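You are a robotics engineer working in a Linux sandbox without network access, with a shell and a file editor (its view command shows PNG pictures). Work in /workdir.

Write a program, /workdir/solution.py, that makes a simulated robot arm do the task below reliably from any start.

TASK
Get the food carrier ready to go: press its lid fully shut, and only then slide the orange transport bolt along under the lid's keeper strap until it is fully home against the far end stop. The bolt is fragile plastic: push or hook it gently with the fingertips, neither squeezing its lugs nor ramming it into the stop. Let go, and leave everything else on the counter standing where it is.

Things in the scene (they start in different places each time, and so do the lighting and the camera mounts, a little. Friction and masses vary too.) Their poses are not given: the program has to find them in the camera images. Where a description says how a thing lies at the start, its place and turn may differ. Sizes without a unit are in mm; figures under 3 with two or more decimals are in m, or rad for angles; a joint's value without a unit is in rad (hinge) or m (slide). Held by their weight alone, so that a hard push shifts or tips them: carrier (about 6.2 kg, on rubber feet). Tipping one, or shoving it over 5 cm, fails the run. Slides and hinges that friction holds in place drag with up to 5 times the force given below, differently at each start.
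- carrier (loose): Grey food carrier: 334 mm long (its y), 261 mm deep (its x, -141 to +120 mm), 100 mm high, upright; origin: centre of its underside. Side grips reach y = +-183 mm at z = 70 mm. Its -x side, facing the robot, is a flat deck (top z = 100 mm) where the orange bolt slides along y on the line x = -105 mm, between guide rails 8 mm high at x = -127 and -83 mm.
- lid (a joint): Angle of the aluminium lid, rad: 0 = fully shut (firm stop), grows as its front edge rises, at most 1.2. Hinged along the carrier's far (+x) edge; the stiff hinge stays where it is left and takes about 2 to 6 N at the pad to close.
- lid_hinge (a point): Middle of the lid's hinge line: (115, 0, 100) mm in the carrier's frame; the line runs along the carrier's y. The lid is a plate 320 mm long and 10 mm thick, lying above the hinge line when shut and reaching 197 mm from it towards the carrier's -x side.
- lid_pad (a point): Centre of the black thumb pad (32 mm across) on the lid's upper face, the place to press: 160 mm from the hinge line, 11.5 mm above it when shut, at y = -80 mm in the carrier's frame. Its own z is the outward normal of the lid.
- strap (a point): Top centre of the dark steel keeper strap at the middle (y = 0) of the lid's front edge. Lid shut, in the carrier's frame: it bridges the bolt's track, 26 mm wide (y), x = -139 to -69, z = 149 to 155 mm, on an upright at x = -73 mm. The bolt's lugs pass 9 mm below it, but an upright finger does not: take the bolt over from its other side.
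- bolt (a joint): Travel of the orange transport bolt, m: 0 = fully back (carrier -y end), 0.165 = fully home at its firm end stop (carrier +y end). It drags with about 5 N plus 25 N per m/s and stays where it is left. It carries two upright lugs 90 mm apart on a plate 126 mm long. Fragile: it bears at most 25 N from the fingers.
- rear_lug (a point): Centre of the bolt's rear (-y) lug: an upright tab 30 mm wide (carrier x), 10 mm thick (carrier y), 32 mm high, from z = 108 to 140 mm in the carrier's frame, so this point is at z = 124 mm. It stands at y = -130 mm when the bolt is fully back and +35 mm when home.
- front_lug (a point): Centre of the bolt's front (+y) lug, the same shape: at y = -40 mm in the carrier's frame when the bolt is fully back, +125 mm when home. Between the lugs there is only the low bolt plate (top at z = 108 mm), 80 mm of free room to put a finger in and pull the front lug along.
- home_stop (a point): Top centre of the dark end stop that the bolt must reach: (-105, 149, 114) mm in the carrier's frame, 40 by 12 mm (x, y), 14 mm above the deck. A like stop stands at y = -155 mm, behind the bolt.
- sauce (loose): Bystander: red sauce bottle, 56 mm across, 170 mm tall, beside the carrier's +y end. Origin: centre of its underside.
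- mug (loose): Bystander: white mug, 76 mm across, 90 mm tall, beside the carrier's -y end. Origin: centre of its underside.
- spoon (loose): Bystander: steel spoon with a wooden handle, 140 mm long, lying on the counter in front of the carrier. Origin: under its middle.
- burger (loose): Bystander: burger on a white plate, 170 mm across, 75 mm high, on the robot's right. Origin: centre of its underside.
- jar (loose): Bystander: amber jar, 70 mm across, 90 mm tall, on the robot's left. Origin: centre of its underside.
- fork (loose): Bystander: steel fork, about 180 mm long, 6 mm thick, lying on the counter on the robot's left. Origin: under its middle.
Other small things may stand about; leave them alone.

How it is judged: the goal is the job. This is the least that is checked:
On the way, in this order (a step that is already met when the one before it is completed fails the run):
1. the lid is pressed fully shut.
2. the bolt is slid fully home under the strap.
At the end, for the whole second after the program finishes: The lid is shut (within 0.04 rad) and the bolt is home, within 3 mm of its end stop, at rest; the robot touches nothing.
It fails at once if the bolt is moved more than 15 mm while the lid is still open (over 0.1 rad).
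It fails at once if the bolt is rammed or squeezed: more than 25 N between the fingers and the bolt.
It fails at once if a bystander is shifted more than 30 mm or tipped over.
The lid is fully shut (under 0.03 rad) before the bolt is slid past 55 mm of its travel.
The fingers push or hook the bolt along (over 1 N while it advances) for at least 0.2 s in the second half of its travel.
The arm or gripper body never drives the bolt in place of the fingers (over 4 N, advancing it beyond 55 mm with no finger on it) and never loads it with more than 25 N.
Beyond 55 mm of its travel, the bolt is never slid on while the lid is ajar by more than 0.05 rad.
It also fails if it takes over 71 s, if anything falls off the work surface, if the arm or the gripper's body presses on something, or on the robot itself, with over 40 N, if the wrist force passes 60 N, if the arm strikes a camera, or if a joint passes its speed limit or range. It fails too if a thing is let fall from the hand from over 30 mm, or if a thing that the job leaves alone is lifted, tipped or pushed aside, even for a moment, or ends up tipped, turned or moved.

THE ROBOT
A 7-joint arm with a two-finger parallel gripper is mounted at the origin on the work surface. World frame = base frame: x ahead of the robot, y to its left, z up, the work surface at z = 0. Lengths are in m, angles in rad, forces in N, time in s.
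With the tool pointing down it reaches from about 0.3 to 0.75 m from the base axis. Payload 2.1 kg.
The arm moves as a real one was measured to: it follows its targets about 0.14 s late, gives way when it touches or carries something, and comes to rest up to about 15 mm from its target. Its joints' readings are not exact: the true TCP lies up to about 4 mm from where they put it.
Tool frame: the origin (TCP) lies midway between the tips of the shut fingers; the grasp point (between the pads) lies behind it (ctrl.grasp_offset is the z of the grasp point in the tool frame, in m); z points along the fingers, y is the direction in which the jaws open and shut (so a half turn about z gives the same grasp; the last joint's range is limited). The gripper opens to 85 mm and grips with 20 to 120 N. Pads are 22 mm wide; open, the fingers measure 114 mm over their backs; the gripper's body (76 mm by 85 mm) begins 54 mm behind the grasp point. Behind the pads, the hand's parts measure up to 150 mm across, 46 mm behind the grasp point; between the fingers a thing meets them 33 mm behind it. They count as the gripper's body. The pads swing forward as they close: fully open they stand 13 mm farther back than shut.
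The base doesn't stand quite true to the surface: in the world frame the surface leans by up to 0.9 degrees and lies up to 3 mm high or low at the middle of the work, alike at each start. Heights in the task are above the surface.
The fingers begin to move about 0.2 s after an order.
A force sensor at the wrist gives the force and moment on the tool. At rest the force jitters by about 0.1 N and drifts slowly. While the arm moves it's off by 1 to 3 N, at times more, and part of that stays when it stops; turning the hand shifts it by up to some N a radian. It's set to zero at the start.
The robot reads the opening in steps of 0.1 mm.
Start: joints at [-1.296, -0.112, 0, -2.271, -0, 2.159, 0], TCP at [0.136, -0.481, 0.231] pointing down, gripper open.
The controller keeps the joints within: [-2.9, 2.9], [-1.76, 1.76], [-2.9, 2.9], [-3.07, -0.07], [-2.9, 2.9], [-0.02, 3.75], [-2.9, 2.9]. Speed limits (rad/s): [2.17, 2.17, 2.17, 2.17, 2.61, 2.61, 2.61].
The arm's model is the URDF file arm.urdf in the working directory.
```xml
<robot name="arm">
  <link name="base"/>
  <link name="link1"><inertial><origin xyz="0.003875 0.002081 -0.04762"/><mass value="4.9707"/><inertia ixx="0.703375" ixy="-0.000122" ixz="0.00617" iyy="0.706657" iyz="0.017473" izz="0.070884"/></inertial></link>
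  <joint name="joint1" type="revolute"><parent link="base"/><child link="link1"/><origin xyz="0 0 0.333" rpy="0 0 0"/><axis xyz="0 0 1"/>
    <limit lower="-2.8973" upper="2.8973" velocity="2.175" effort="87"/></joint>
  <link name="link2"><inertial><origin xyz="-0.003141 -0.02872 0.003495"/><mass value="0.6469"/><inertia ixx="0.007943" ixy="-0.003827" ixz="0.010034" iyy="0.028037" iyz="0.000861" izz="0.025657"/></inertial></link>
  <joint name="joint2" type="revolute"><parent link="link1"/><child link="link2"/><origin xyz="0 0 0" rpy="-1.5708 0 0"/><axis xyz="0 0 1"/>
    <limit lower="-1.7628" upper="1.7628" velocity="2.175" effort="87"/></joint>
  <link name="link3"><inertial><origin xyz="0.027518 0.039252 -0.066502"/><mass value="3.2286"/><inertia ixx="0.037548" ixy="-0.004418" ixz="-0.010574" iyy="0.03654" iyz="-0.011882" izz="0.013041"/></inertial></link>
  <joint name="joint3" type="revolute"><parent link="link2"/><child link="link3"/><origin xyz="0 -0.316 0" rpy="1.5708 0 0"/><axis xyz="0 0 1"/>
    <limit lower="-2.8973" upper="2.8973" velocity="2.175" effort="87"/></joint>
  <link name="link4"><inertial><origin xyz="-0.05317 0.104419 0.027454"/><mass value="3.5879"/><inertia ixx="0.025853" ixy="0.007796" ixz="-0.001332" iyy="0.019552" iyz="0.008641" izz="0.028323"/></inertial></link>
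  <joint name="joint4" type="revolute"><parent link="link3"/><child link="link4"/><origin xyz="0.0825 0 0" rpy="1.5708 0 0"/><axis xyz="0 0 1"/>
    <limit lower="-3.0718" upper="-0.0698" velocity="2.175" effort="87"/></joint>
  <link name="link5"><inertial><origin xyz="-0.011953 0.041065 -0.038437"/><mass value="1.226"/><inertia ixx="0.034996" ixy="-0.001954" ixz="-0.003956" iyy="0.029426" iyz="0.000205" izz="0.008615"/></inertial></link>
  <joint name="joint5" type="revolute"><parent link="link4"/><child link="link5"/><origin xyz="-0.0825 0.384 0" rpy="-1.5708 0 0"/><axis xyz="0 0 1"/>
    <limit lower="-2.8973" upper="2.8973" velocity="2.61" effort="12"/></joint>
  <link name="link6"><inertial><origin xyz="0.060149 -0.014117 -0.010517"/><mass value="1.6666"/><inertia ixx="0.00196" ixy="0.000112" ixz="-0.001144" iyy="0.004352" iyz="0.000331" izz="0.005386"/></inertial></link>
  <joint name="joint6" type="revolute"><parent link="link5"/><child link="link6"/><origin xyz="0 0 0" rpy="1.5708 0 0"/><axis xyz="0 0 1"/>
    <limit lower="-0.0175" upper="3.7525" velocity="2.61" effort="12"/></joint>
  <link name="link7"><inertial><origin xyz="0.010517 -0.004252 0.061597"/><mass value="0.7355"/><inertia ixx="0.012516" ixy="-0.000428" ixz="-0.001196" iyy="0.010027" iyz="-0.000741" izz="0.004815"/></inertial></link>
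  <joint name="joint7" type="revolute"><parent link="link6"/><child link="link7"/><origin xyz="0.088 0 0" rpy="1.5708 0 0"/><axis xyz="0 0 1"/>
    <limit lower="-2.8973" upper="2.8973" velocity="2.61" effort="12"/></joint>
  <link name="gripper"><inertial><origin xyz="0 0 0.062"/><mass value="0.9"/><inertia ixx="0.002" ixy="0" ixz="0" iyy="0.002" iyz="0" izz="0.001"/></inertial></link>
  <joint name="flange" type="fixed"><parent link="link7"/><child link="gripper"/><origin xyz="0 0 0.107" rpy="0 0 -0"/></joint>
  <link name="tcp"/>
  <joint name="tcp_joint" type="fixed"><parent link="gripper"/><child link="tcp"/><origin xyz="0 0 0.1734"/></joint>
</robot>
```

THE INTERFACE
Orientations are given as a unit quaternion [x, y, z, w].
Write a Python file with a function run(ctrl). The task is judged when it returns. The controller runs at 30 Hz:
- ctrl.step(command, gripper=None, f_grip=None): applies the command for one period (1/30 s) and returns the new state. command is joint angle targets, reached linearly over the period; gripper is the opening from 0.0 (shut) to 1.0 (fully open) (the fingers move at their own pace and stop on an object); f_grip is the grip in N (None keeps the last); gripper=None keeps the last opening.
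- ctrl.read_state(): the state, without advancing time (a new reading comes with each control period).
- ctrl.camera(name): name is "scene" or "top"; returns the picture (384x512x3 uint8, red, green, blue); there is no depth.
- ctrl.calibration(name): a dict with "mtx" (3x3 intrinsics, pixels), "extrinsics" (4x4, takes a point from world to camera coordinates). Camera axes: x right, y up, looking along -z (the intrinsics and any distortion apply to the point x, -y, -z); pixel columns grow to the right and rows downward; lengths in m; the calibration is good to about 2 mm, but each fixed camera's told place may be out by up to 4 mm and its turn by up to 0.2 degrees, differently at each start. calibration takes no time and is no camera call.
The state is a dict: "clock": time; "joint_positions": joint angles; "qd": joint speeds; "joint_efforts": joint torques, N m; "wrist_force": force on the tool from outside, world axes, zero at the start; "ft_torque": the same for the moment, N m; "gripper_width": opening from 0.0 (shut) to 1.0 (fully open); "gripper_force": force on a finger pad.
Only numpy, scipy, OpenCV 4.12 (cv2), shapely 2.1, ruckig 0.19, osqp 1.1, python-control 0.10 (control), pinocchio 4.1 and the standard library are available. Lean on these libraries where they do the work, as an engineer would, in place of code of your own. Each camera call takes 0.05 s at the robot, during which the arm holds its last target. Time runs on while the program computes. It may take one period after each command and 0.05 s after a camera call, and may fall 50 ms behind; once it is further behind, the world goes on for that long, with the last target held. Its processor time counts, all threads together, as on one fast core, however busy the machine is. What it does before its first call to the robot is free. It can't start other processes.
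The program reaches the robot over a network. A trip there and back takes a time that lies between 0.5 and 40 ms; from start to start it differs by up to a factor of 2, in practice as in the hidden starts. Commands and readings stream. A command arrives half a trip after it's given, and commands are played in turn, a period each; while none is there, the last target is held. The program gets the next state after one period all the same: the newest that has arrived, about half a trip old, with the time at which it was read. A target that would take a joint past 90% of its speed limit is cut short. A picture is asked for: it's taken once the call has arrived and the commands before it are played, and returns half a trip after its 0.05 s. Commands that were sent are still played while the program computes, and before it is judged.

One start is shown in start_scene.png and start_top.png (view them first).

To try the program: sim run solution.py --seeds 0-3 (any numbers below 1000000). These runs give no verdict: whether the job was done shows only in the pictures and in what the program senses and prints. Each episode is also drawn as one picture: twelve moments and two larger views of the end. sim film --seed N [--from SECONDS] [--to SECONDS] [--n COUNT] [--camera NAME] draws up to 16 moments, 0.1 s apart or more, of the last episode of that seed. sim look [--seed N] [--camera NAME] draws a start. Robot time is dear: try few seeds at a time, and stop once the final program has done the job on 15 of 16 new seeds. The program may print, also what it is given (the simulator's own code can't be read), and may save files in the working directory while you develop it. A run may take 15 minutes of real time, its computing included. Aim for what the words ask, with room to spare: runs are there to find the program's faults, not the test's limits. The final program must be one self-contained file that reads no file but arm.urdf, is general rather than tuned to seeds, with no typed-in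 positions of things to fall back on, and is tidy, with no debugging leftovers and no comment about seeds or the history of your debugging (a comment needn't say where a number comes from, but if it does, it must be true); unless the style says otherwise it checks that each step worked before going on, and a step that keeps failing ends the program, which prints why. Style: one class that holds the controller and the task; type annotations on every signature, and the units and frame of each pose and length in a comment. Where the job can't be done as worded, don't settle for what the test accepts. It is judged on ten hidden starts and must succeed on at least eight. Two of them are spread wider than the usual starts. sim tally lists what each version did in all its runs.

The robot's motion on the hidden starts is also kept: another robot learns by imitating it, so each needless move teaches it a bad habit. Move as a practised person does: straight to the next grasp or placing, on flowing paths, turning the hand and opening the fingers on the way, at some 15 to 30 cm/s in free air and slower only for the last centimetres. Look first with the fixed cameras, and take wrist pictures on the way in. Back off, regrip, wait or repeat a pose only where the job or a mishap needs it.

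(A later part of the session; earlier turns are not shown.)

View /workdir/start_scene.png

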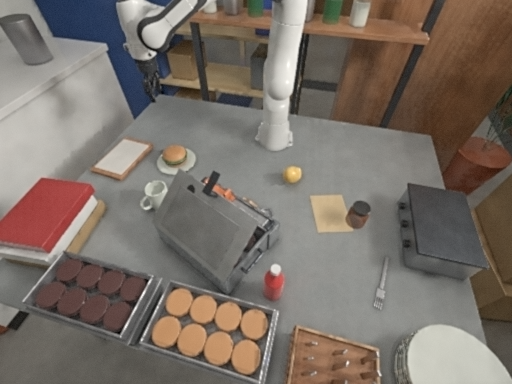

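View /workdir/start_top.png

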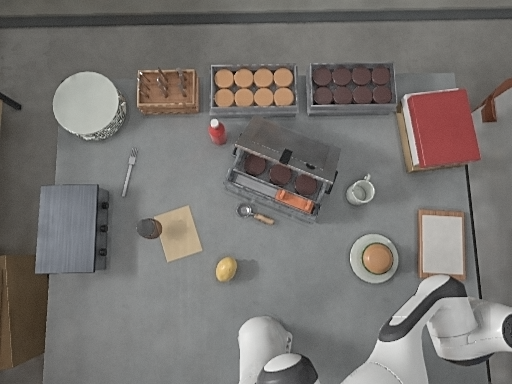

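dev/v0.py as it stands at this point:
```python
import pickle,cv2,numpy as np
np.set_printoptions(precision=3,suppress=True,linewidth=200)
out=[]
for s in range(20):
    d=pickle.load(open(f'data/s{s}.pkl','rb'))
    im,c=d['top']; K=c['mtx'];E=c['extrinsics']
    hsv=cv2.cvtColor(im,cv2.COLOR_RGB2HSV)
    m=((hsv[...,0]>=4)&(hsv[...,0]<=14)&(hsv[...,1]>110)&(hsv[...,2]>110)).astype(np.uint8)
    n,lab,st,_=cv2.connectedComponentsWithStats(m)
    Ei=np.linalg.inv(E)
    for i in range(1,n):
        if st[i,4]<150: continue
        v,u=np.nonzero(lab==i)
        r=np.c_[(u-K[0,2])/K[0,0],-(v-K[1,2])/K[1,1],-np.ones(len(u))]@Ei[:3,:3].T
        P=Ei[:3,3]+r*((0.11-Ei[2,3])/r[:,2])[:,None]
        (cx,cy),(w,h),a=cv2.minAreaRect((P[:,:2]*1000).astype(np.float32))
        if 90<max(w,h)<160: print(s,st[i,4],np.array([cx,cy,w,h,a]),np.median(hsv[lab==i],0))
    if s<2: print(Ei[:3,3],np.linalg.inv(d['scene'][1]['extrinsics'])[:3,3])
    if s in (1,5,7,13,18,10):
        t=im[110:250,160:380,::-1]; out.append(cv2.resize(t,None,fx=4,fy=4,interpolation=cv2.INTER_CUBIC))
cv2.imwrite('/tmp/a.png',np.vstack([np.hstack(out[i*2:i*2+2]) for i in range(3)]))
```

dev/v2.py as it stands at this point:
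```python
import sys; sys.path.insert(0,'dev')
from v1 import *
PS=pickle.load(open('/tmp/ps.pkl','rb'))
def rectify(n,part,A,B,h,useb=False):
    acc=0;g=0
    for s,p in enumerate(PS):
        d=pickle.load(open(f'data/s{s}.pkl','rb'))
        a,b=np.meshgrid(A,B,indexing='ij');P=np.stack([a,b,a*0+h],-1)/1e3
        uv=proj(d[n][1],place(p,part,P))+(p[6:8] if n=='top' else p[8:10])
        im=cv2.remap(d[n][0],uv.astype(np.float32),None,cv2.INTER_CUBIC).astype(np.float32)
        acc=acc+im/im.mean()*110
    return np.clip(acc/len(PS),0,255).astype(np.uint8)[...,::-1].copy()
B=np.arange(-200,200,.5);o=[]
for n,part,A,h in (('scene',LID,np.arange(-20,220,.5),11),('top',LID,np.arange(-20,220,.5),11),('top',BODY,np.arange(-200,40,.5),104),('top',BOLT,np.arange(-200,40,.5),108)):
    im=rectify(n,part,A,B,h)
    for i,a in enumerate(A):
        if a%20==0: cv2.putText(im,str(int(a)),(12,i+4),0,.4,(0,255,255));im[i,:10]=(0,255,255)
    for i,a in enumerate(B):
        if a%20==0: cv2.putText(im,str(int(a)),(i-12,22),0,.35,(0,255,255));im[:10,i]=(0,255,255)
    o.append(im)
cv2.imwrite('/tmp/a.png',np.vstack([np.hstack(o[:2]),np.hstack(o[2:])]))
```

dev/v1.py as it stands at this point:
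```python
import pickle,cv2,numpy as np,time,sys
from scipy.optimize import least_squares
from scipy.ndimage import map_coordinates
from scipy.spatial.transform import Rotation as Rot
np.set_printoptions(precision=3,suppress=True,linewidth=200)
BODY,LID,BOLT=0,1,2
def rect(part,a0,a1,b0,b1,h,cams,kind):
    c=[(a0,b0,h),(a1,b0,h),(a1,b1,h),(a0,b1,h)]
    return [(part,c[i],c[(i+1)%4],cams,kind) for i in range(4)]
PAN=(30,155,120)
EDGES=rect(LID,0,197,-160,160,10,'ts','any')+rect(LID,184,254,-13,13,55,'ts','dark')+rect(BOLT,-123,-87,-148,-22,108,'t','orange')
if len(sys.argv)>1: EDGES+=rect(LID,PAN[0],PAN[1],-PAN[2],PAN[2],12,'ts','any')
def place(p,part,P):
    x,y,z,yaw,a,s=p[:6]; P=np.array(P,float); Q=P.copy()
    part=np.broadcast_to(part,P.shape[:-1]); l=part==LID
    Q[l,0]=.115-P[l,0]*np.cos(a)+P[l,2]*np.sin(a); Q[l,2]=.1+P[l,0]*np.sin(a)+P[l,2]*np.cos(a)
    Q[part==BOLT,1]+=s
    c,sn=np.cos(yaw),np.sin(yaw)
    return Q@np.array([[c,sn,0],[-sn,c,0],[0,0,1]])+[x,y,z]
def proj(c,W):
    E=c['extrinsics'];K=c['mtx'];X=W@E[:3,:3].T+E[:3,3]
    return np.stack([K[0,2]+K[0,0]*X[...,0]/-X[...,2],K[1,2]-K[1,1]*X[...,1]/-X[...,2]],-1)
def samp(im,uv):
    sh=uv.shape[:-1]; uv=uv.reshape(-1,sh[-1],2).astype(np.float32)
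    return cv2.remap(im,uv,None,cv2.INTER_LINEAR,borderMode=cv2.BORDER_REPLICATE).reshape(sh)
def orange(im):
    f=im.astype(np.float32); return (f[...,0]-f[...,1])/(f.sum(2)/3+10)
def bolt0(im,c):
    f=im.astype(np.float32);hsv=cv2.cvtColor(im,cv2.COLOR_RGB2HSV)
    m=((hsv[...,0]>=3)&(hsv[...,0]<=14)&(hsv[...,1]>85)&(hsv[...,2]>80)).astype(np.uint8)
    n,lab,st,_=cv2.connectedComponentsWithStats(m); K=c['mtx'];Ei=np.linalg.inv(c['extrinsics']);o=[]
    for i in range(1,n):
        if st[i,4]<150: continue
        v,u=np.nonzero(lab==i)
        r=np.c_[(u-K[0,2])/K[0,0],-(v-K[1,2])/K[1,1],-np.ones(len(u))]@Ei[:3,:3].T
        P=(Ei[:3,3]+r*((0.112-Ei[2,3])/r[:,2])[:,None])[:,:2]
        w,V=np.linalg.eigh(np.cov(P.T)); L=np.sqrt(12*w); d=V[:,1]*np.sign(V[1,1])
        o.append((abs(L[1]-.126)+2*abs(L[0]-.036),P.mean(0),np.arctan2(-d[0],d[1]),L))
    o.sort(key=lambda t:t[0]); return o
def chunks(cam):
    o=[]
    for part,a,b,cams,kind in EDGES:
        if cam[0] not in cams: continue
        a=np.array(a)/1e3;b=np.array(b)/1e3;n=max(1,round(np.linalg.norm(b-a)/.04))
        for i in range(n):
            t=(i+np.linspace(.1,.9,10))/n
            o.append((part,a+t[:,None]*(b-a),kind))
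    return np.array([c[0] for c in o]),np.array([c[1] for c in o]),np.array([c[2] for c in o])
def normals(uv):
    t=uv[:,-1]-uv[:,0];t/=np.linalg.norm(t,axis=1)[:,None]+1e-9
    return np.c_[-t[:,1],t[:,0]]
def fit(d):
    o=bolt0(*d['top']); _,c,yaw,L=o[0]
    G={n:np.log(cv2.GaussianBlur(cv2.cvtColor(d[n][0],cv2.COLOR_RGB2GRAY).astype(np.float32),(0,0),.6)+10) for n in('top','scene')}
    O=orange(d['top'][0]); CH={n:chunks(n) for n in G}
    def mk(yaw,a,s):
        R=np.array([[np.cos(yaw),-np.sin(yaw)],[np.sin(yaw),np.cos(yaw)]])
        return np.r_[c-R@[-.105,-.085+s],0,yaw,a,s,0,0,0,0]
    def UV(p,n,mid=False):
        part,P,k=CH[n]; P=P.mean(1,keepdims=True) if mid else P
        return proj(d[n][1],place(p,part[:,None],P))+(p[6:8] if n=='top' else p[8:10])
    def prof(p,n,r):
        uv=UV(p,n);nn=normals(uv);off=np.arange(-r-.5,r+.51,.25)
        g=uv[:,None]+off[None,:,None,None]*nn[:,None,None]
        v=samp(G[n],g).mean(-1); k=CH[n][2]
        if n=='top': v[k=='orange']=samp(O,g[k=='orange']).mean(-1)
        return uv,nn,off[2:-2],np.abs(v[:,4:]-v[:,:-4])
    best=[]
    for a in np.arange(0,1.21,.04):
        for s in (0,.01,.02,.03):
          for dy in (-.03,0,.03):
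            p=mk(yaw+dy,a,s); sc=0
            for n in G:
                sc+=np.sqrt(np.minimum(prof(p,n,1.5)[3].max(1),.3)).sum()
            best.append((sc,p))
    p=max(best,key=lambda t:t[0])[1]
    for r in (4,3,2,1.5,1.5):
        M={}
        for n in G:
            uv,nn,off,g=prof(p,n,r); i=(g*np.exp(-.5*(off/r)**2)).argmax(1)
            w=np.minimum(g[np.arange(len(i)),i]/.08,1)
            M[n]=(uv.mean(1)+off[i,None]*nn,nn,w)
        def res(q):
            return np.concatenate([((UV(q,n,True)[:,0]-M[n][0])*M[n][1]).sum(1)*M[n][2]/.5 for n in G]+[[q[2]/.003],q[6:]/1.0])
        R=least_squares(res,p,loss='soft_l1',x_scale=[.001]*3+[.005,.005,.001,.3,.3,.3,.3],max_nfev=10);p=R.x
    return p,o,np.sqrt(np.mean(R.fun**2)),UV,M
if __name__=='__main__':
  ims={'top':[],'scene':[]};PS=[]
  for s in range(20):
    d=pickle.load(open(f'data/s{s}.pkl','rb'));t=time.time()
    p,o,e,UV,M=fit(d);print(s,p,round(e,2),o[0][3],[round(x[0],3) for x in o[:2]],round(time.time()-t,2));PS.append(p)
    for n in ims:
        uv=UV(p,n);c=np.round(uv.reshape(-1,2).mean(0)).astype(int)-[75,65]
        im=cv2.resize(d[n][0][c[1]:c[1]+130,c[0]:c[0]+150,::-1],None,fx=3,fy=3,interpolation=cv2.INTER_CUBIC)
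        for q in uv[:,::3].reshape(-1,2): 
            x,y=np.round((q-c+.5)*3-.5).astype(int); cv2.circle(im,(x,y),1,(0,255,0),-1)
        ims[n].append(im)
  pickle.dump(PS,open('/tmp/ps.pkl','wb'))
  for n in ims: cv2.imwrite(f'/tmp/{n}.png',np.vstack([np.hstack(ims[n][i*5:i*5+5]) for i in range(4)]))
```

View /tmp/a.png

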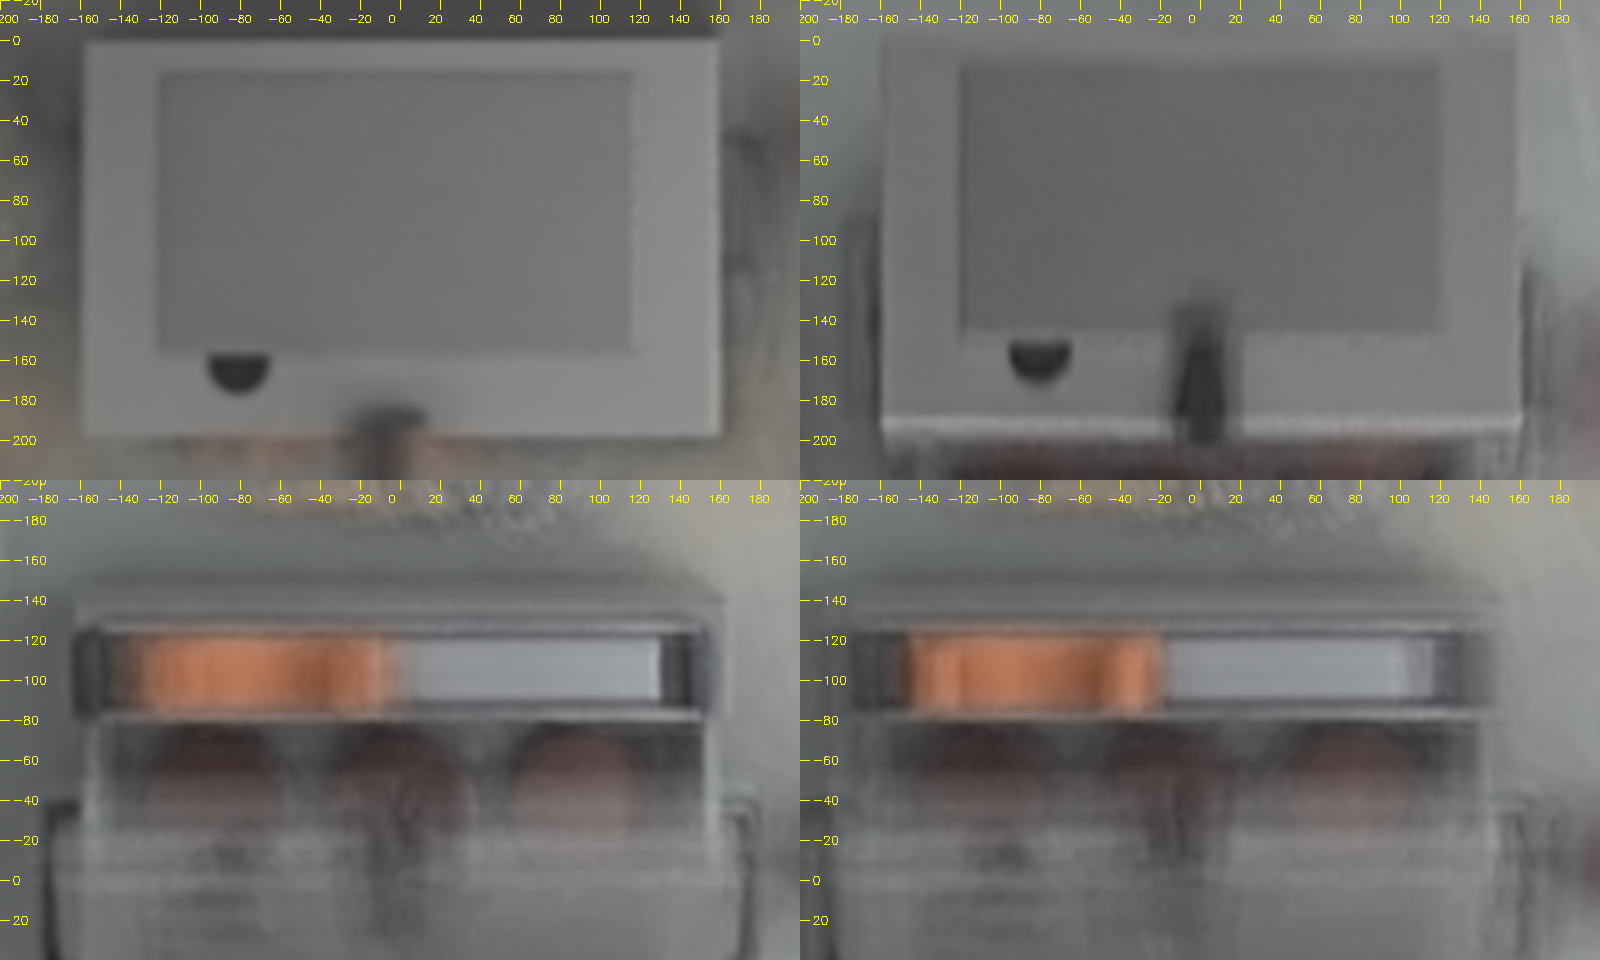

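```bash
cd /workdir; cat > dev/percep.txt <<'E'
    # ------------------------------------------------------------------ looking

    @staticmethod
    def _edge_model(camera: str) -> tuple[Array, Array, Array]:
        """The carrier's edges that a camera can see, cut into short pieces.

        Returns each piece's part, its sample points (m, in that part's frame) and its contrast:
        the sign of the step in brightness (in orangeness for the bolt) across it, 0 if unknown.
        """
        front = 0.0 if camera == "top" else LID_THICKNESS  # m, lid frame: the rim against the background
        arc = np.linspace(-np.pi / 2, np.pi / 2, 4)
        # Outlines run anticlockwise as seen from above; corners in m, in the part's frame.
        outlines = [
            (LID, 0, [(0.197, -0.16, 0.01), (0, -0.16, 0.01), (0, 0.16, 0.01), (0.197, 0.16, 0.01)]),
            (LID, int(camera == "top"), [(0.197, 0.16, front), (0.197, 0.035, front)]),
            (LID, int(camera == "top"), [(0.197, -0.035, front), (0.197, -0.16, front)]),
            (LID, 0, [(0.157, -0.12, 0.013), (0.017, -0.12, 0.013), (0.017, 0.12, 0.013),
                      (0.157, 0.12, 0.013), (0.157, 0.03, 0.013)]),
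            (LID, -1, [(0.254, -0.013, 0.055), (0.184, -0.013, 0.055)]),
            (LID, -1, [(0.184, 0.013, 0.055), (0.254, 0.013, 0.055)]),
            (LID, -1, [(PAD[0] + 0.017 * np.cos(a), PAD[1] - 0.017 * np.sin(a), PAD[2]) for a in arc]),
        ]
        if camera == "top":
            outlines += [
                (LID, -1, [(0.184, -0.013, 0.055), (0.184, 0.013, 0.055)]),
                (BODY, 1, [(-0.09, 0.05, 0.101), (-0.09, 0.13, 0.101), (-0.12, 0.13, 0.101),
                           (-0.12, 0.05, 0.101)]),
                (BOLT, 1, [(-0.123, -0.148, 0.108), (-0.087, -0.148, 0.108), (-0.087, -0.022, 0.108),
                           (-0.123, -0.022, 0.108), (-0.123, -0.148, 0.108)]),
            ]
        else:
            outlines += [(LID, -1, [(0.254, 0.013, 0.055), (0.254, -0.013, 0.055)])]
        parts, points, contrasts = [], [], []
        for part, contrast, corners in outlines:
            for start, end in pairwise(np.array(corners)):
                count = max(1, round(np.linalg.norm(end - start) / 0.04))
                for piece in range(count):
                    share = (piece + np.linspace(0.1, 0.9, 8)) / count
                    parts.append(part)
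                    points.append(start + share[:, None] * (end - start))
                    contrasts.append(contrast)
        return np.array(parts), np.array(points), np.array(contrasts)

    @staticmethod
    def _on_lid(points: Array, angle: float) -> Array:
        """Points from the lid's frame to the carrier's (m), the lid standing at angle (rad)."""
        c, s = np.cos(angle), np.sin(angle)
        return HINGE + points @ np.array([[-c, 0, s], [0, 1, 0], [s, 0, c]])

    def _take_picture(self, camera: str) -> None:
        """Stores a picture with its calibration, its log brightness and its orangeness."""
        rgb = self.ctrl.camera(camera)
        grey = cv2.cvtColor(rgb, cv2.COLOR_RGB2GRAY).astype(np.float32)
        self.views[camera] = {
            **{key: np.asarray(value) for key, value in self.ctrl.calibration(camera).items()},
            "rgb": rgb,
            "brightness": np.log(cv2.GaussianBlur(grey, (0, 0), 0.6) + 10),
            "orangeness": (rgb[..., 0].astype(np.float32) - rgb[..., 1]) / (grey + 10),
        }

    def _project(self, camera: str, fit: Array, parts: Array, points: Array) -> Array:
        """Pixels of points (m, each in its part's frame) for a fit (see _locate_carrier)."""
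        local = points.copy()  # m, carrier frame
        local[parts == LID] = self._on_lid(points[parts == LID], fit[4])
        local[parts == BOLT, :, 1] += fit[5]
        world = local @ self._yaw_matrix(fit[3]).T + fit[:3]  # m, world frame
        extrinsics, mtx = self.views[camera]["extrinsics"], self.views[camera]["mtx"]
        seen = (world @ extrinsics[:3, :3].T + extrinsics[:3, 3]) * [1, -1, -1]  # m, camera frame
        shift = fit[6:8] if camera == "top" else fit[8:10]  # px
        return (seen[..., :2] / seen[..., 2:]) @ mtx[:2, :2].T + mtx[:2, 2] + shift

    def _match_edges(self, camera: str, fit: Array, reach: float) -> tuple[Array, Array, Array]:
        """Looks up to reach (px) to either side of each projected piece for the picture's edge.

        Returns the places found (px), the pieces' inward normals and a weight from 0 to 1.
        """
        parts, points, contrasts = self.edges[camera]
        pixels = self._project(camera, fit, parts, points)
        along = pixels[:, -1] - pixels[:, 0]
        normals = np.c_[along[:, 1], -along[:, 0]] / np.linalg.norm(along, axis=1)[:, None]
        offsets = np.arange(-reach - 0.5, reach + 0.6, 0.25)  # px
        grid = pixels[:, None] + offsets[None, :, None, None] * normals[:, None, None]
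        flat = grid.reshape(len(parts), -1, 2).astype(np.float32)
        brightness, orangeness = (
            cv2.remap(self.views[camera][key], flat, None, cv2.INTER_LINEAR, borderMode=cv2.BORDER_REPLICATE)
            for key in ("brightness", "orangeness"))
        profiles = np.where(parts[:, None] == BOLT, orangeness, brightness).reshape(grid.shape[:3]).mean(2)
        steps, offsets = profiles[:, 4:] - profiles[:, :-4], offsets[2:-2]
        steps = np.where(contrasts[:, None] == 0, np.abs(steps), steps * contrasts[:, None])
        best = (steps * np.exp(-0.5 * (offsets / reach) ** 2)).argmax(1)
        weights = np.sqrt(np.clip(steps[np.arange(len(best)), best] / CLEAR_EDGE, 0, 1))
        return pixels.mean(1) + offsets[best, None] * normals, normals, weights

    def _bolt_candidates(self) -> list[tuple[Array, float]]:
        """Orange patches of the bolt's size in the top picture, the likeliest first.

        Each is a centre (x, y in m, world frame) and the carrier's yaw (rad) that it implies.
        """
        view = self.views["top"]
        mask = cv2.inRange(cv2.cvtColor(view["rgb"], cv2.COLOR_RGB2HSV), (2, 80, 60), (14, 255, 255))
        count, labels, stats, _ = cv2.connectedComponentsWithStats(mask)
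        to_world = np.linalg.inv(view["extrinsics"])
        found = []
        for label in range(1, count):
            if not 100 < stats[label, cv2.CC_STAT_AREA] < 900:
                continue
            rows, columns = np.nonzero(labels == label)
            rays = np.c_[columns, rows, np.ones(len(rows))] @ np.linalg.inv(view["mtx"]).T * [1, -1, -1]
            rays = rays @ to_world[:3, :3].T
            patch = to_world[:2, 3] + rays[:, :2] * (BOLT_CENTRE[2] - to_world[2, 3]) / rays[:, 2:]  # m, world
            variances, axes = np.linalg.eigh(np.cov(patch.T))
            mismatch = np.abs(np.sqrt(12 * np.abs(variances)) - BOLT_SIZE) @ [2, 1]  # m
            centre, across = patch.mean(0), axes[:, 0]
            across = across * np.sign(across @ centre)  # the deck faces the robot
            if mismatch < 0.07:
                found.append((mismatch, centre, np.arctan2(across[1], across[0])))
        return [(centre, yaw) for _, centre, yaw in sorted(found, key=lambda item: item[0])]

    def _edge_score(self, fit: Array, reach: float) -> float:
        """How well a fit agrees with both pictures, from 0 to 1, allowing reach (px)."""
        return float(np.mean([self._match_edges(camera, fit, reach)[2].mean() for camera in CAMERAS]))

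    def _first_guess(self, centre: Array, yaw: float) -> Array:
        """Searches lid angle and bolt travel, given the bolt's centre (m, world) and the yaw (rad)."""
        def guess(turn: float, angle: float, travel: float) -> Array:
            bolt = self._yaw_matrix(yaw + turn) @ (BOLT_CENTRE + [0, travel, 0])  # m, world axes
            return np.r_[centre - bolt[:2], 0, yaw + turn, angle, travel, np.zeros(4)]

        grid = product((-0.04, 0.0, 0.04), np.arange(0, 1.21, 0.05), np.arange(0.004, 0.055, 0.012))
        return max((guess(*values) for values in grid), key=lambda fit: self._edge_score(fit, 2.0))

    def _refine(self, fit: Array) -> Array:
        """Draws the model onto the edges of both pictures by robust least squares."""
        def residuals(trial: Array, matches: dict[str, tuple[Array, Array, Array]]) -> Array:
            terms = [trial[2:3] / HEIGHT_SPREAD, trial[6:] / SHIFT_SPREAD]
            for camera, (places, normals, weights) in matches.items():
                parts, points, _ = self.edges[camera]
                pixels = self._project(camera, trial, parts, points.mean(1, keepdims=True))[:, 0]
                terms.append(((pixels - places) * normals).sum(1) * weights / EDGE_SPREAD)
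            return np.concatenate(terms)

        for reach in (4.0, 3.0, 2.0, 1.5):  # px
            found = {camera: self._match_edges(camera, fit, reach) for camera in CAMERAS}
            fit = least_squares(residuals, fit, args=(found,), loss="soft_l1", x_scale="jac", max_nfev=8).x
        return fit
E
cat > dev/v3.py <<'E'
import pickle,cv2,numpy as np,time,sys,glob
from itertools import pairwise,product
from scipy.optimize import least_squares
np.set_printoptions(precision=4,suppress=True,linewidth=200)
Array=np.ndarray;BODY,LID,BOLT=range(3);LID_THICKNESS=.01;PAD=np.array([.16,-.08,.0115]);HINGE=np.array([.115,0,.1]);CLEAR_EDGE=.15
BOLT_CENTRE=np.array([-.105,-.085,.112]);BOLT_SIZE=np.array([.036,.126]);CAMERAS=('top','scene');HEIGHT_SPREAD=.003;SHIFT_SPREAD=1.;EDGE_SPREAD=.5
exec('class T:\n'+open('dev/percep.txt').read()+'''
    @staticmethod
    def _yaw_matrix(a): return np.array([[np.cos(a),-np.sin(a),0],[np.sin(a),np.cos(a),0],[0,0,1]])
''')
class C:
    def camera(s,n): return d[n][0]
    def calibration(s,n): return d[n][1]
ims={'top':[],'scene':[]};PS=[];RS={'top':[],'scene':[]}
for s in range(20):
    d=pickle.load(open(f'data/s{s}.pkl','rb'));t0=time.time()
    t=T();t.ctrl=C();t.views={};t.edges={c:t._edge_model(c) for c in CAMERAS}
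    for c in CAMERAS:t._take_picture(c)
    cand=t._bolt_candidates();g=t._first_guess(*cand[0]);p=t._refine(g);PS.append(p);tt=time.time()-t0
    print(s,p,(p-g)[3:6],round(t._edge_score(p,.5),2),[round(t._edge_score(t._refine(t._first_guess(*c)),.5),2) for c in cand[1:]],round(tt,2))
    for n in ims:
        uv=t._project(n,p,*t.edges[n][:2]);c=np.round(uv.reshape(-1,2).mean(0)).astype(int)-[75,65]
        pl,nn,w=t._match_edges(n,p,1.5);RS[n].append([((pl-uv.mean(1))*nn).sum(1),w])
        im=cv2.resize(d[n][0][c[1]:c[1]+130,c[0]:c[0]+150,::-1],None,fx=3,fy=3,interpolation=cv2.INTER_CUBIC)
        for q in uv[:,::3].reshape(-1,2): 
            x,y=np.round((q-c+.5)*3-.5).astype(int); cv2.circle(im,(x,y),1,(0,255,0),-1)
        ims[n].append(im)
pickle.dump(PS,open('/tmp/ps.pkl','wb'))
print(np.mean(PS,0),np.std(PS,0))
for n in ims: 
    cv2.imwrite(f'/tmp/{n}.png',np.vstack([np.hstack(ims[n][i*5:i*5+5]) for i in range(4)]))
    R=np.array(RS[n])
    for i in range(R.shape[2]): print(n,t.edges[n][0][i],np.round(t.edges[n][1][i].mean(0)*1e3),'%.2f %.2f w%.2f'%(R[:,0,i].mean(),R[:,0,i].std(),R[:,1,i].mean()))
E
python dev/v3.py
```

View /tmp/top.png

```text
0 [ 0.5567 -0.0251  0.0017  0.0513  0.6816  0.0274  0.2687  0.233   0.0975 -1.3654] [-0.0002  0.0316 -0.0006] 0.85 [0.19, 0.32] 0.27
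1 [ 0.5928 -0.0372  0.0006  0.1469  0.471   0.0113 -0.4401  0.9021 -1.5276  0.6853] [ 0.0318 -0.029  -0.0047] 0.79 [0.32] 0.26
2 [ 0.5661 -0.0192 -0.0002 -0.1278  0.5801  0.0253  0.3603 -0.6772  0.6135 -0.0199] [-0.0048 -0.0199  0.0093] 0.84 [0.33] 0.26
3 [ 0.5743 -0.1203  0.003   0.0379  0.3783  0.009   0.6341  0.8532  0.3206  0.4559] [ 0.0465 -0.0217  0.005 ] 0.85 [0.2, 0.26] 0.25
4 [ 0.7394 -0.9144 -0.0018 -2.0602 -0.0605  0.0552  0.3058  0.7032  0.1175  1.3702] [-0.0517 -0.0605  0.0032] 0.23 [0.84, 0.33, 0.33] 0.26
Traceback (most recent call last):
  File "/workdir/dev/v3.py", line 24, in <module>
    im=cv2.resize(d[n][0][c[1]:c[1]+130,c[0]:c[0]+150,::-1],None,fx=3,fy=3,interpolation=cv2.INTER_CUBIC)
cv2.error: OpenCV(4.12.0) /io/opencv/modules/imgproc/src/resize.cpp:4208: error: (-215:Assertion failed) !ssize.empty() in function 'resize'
```

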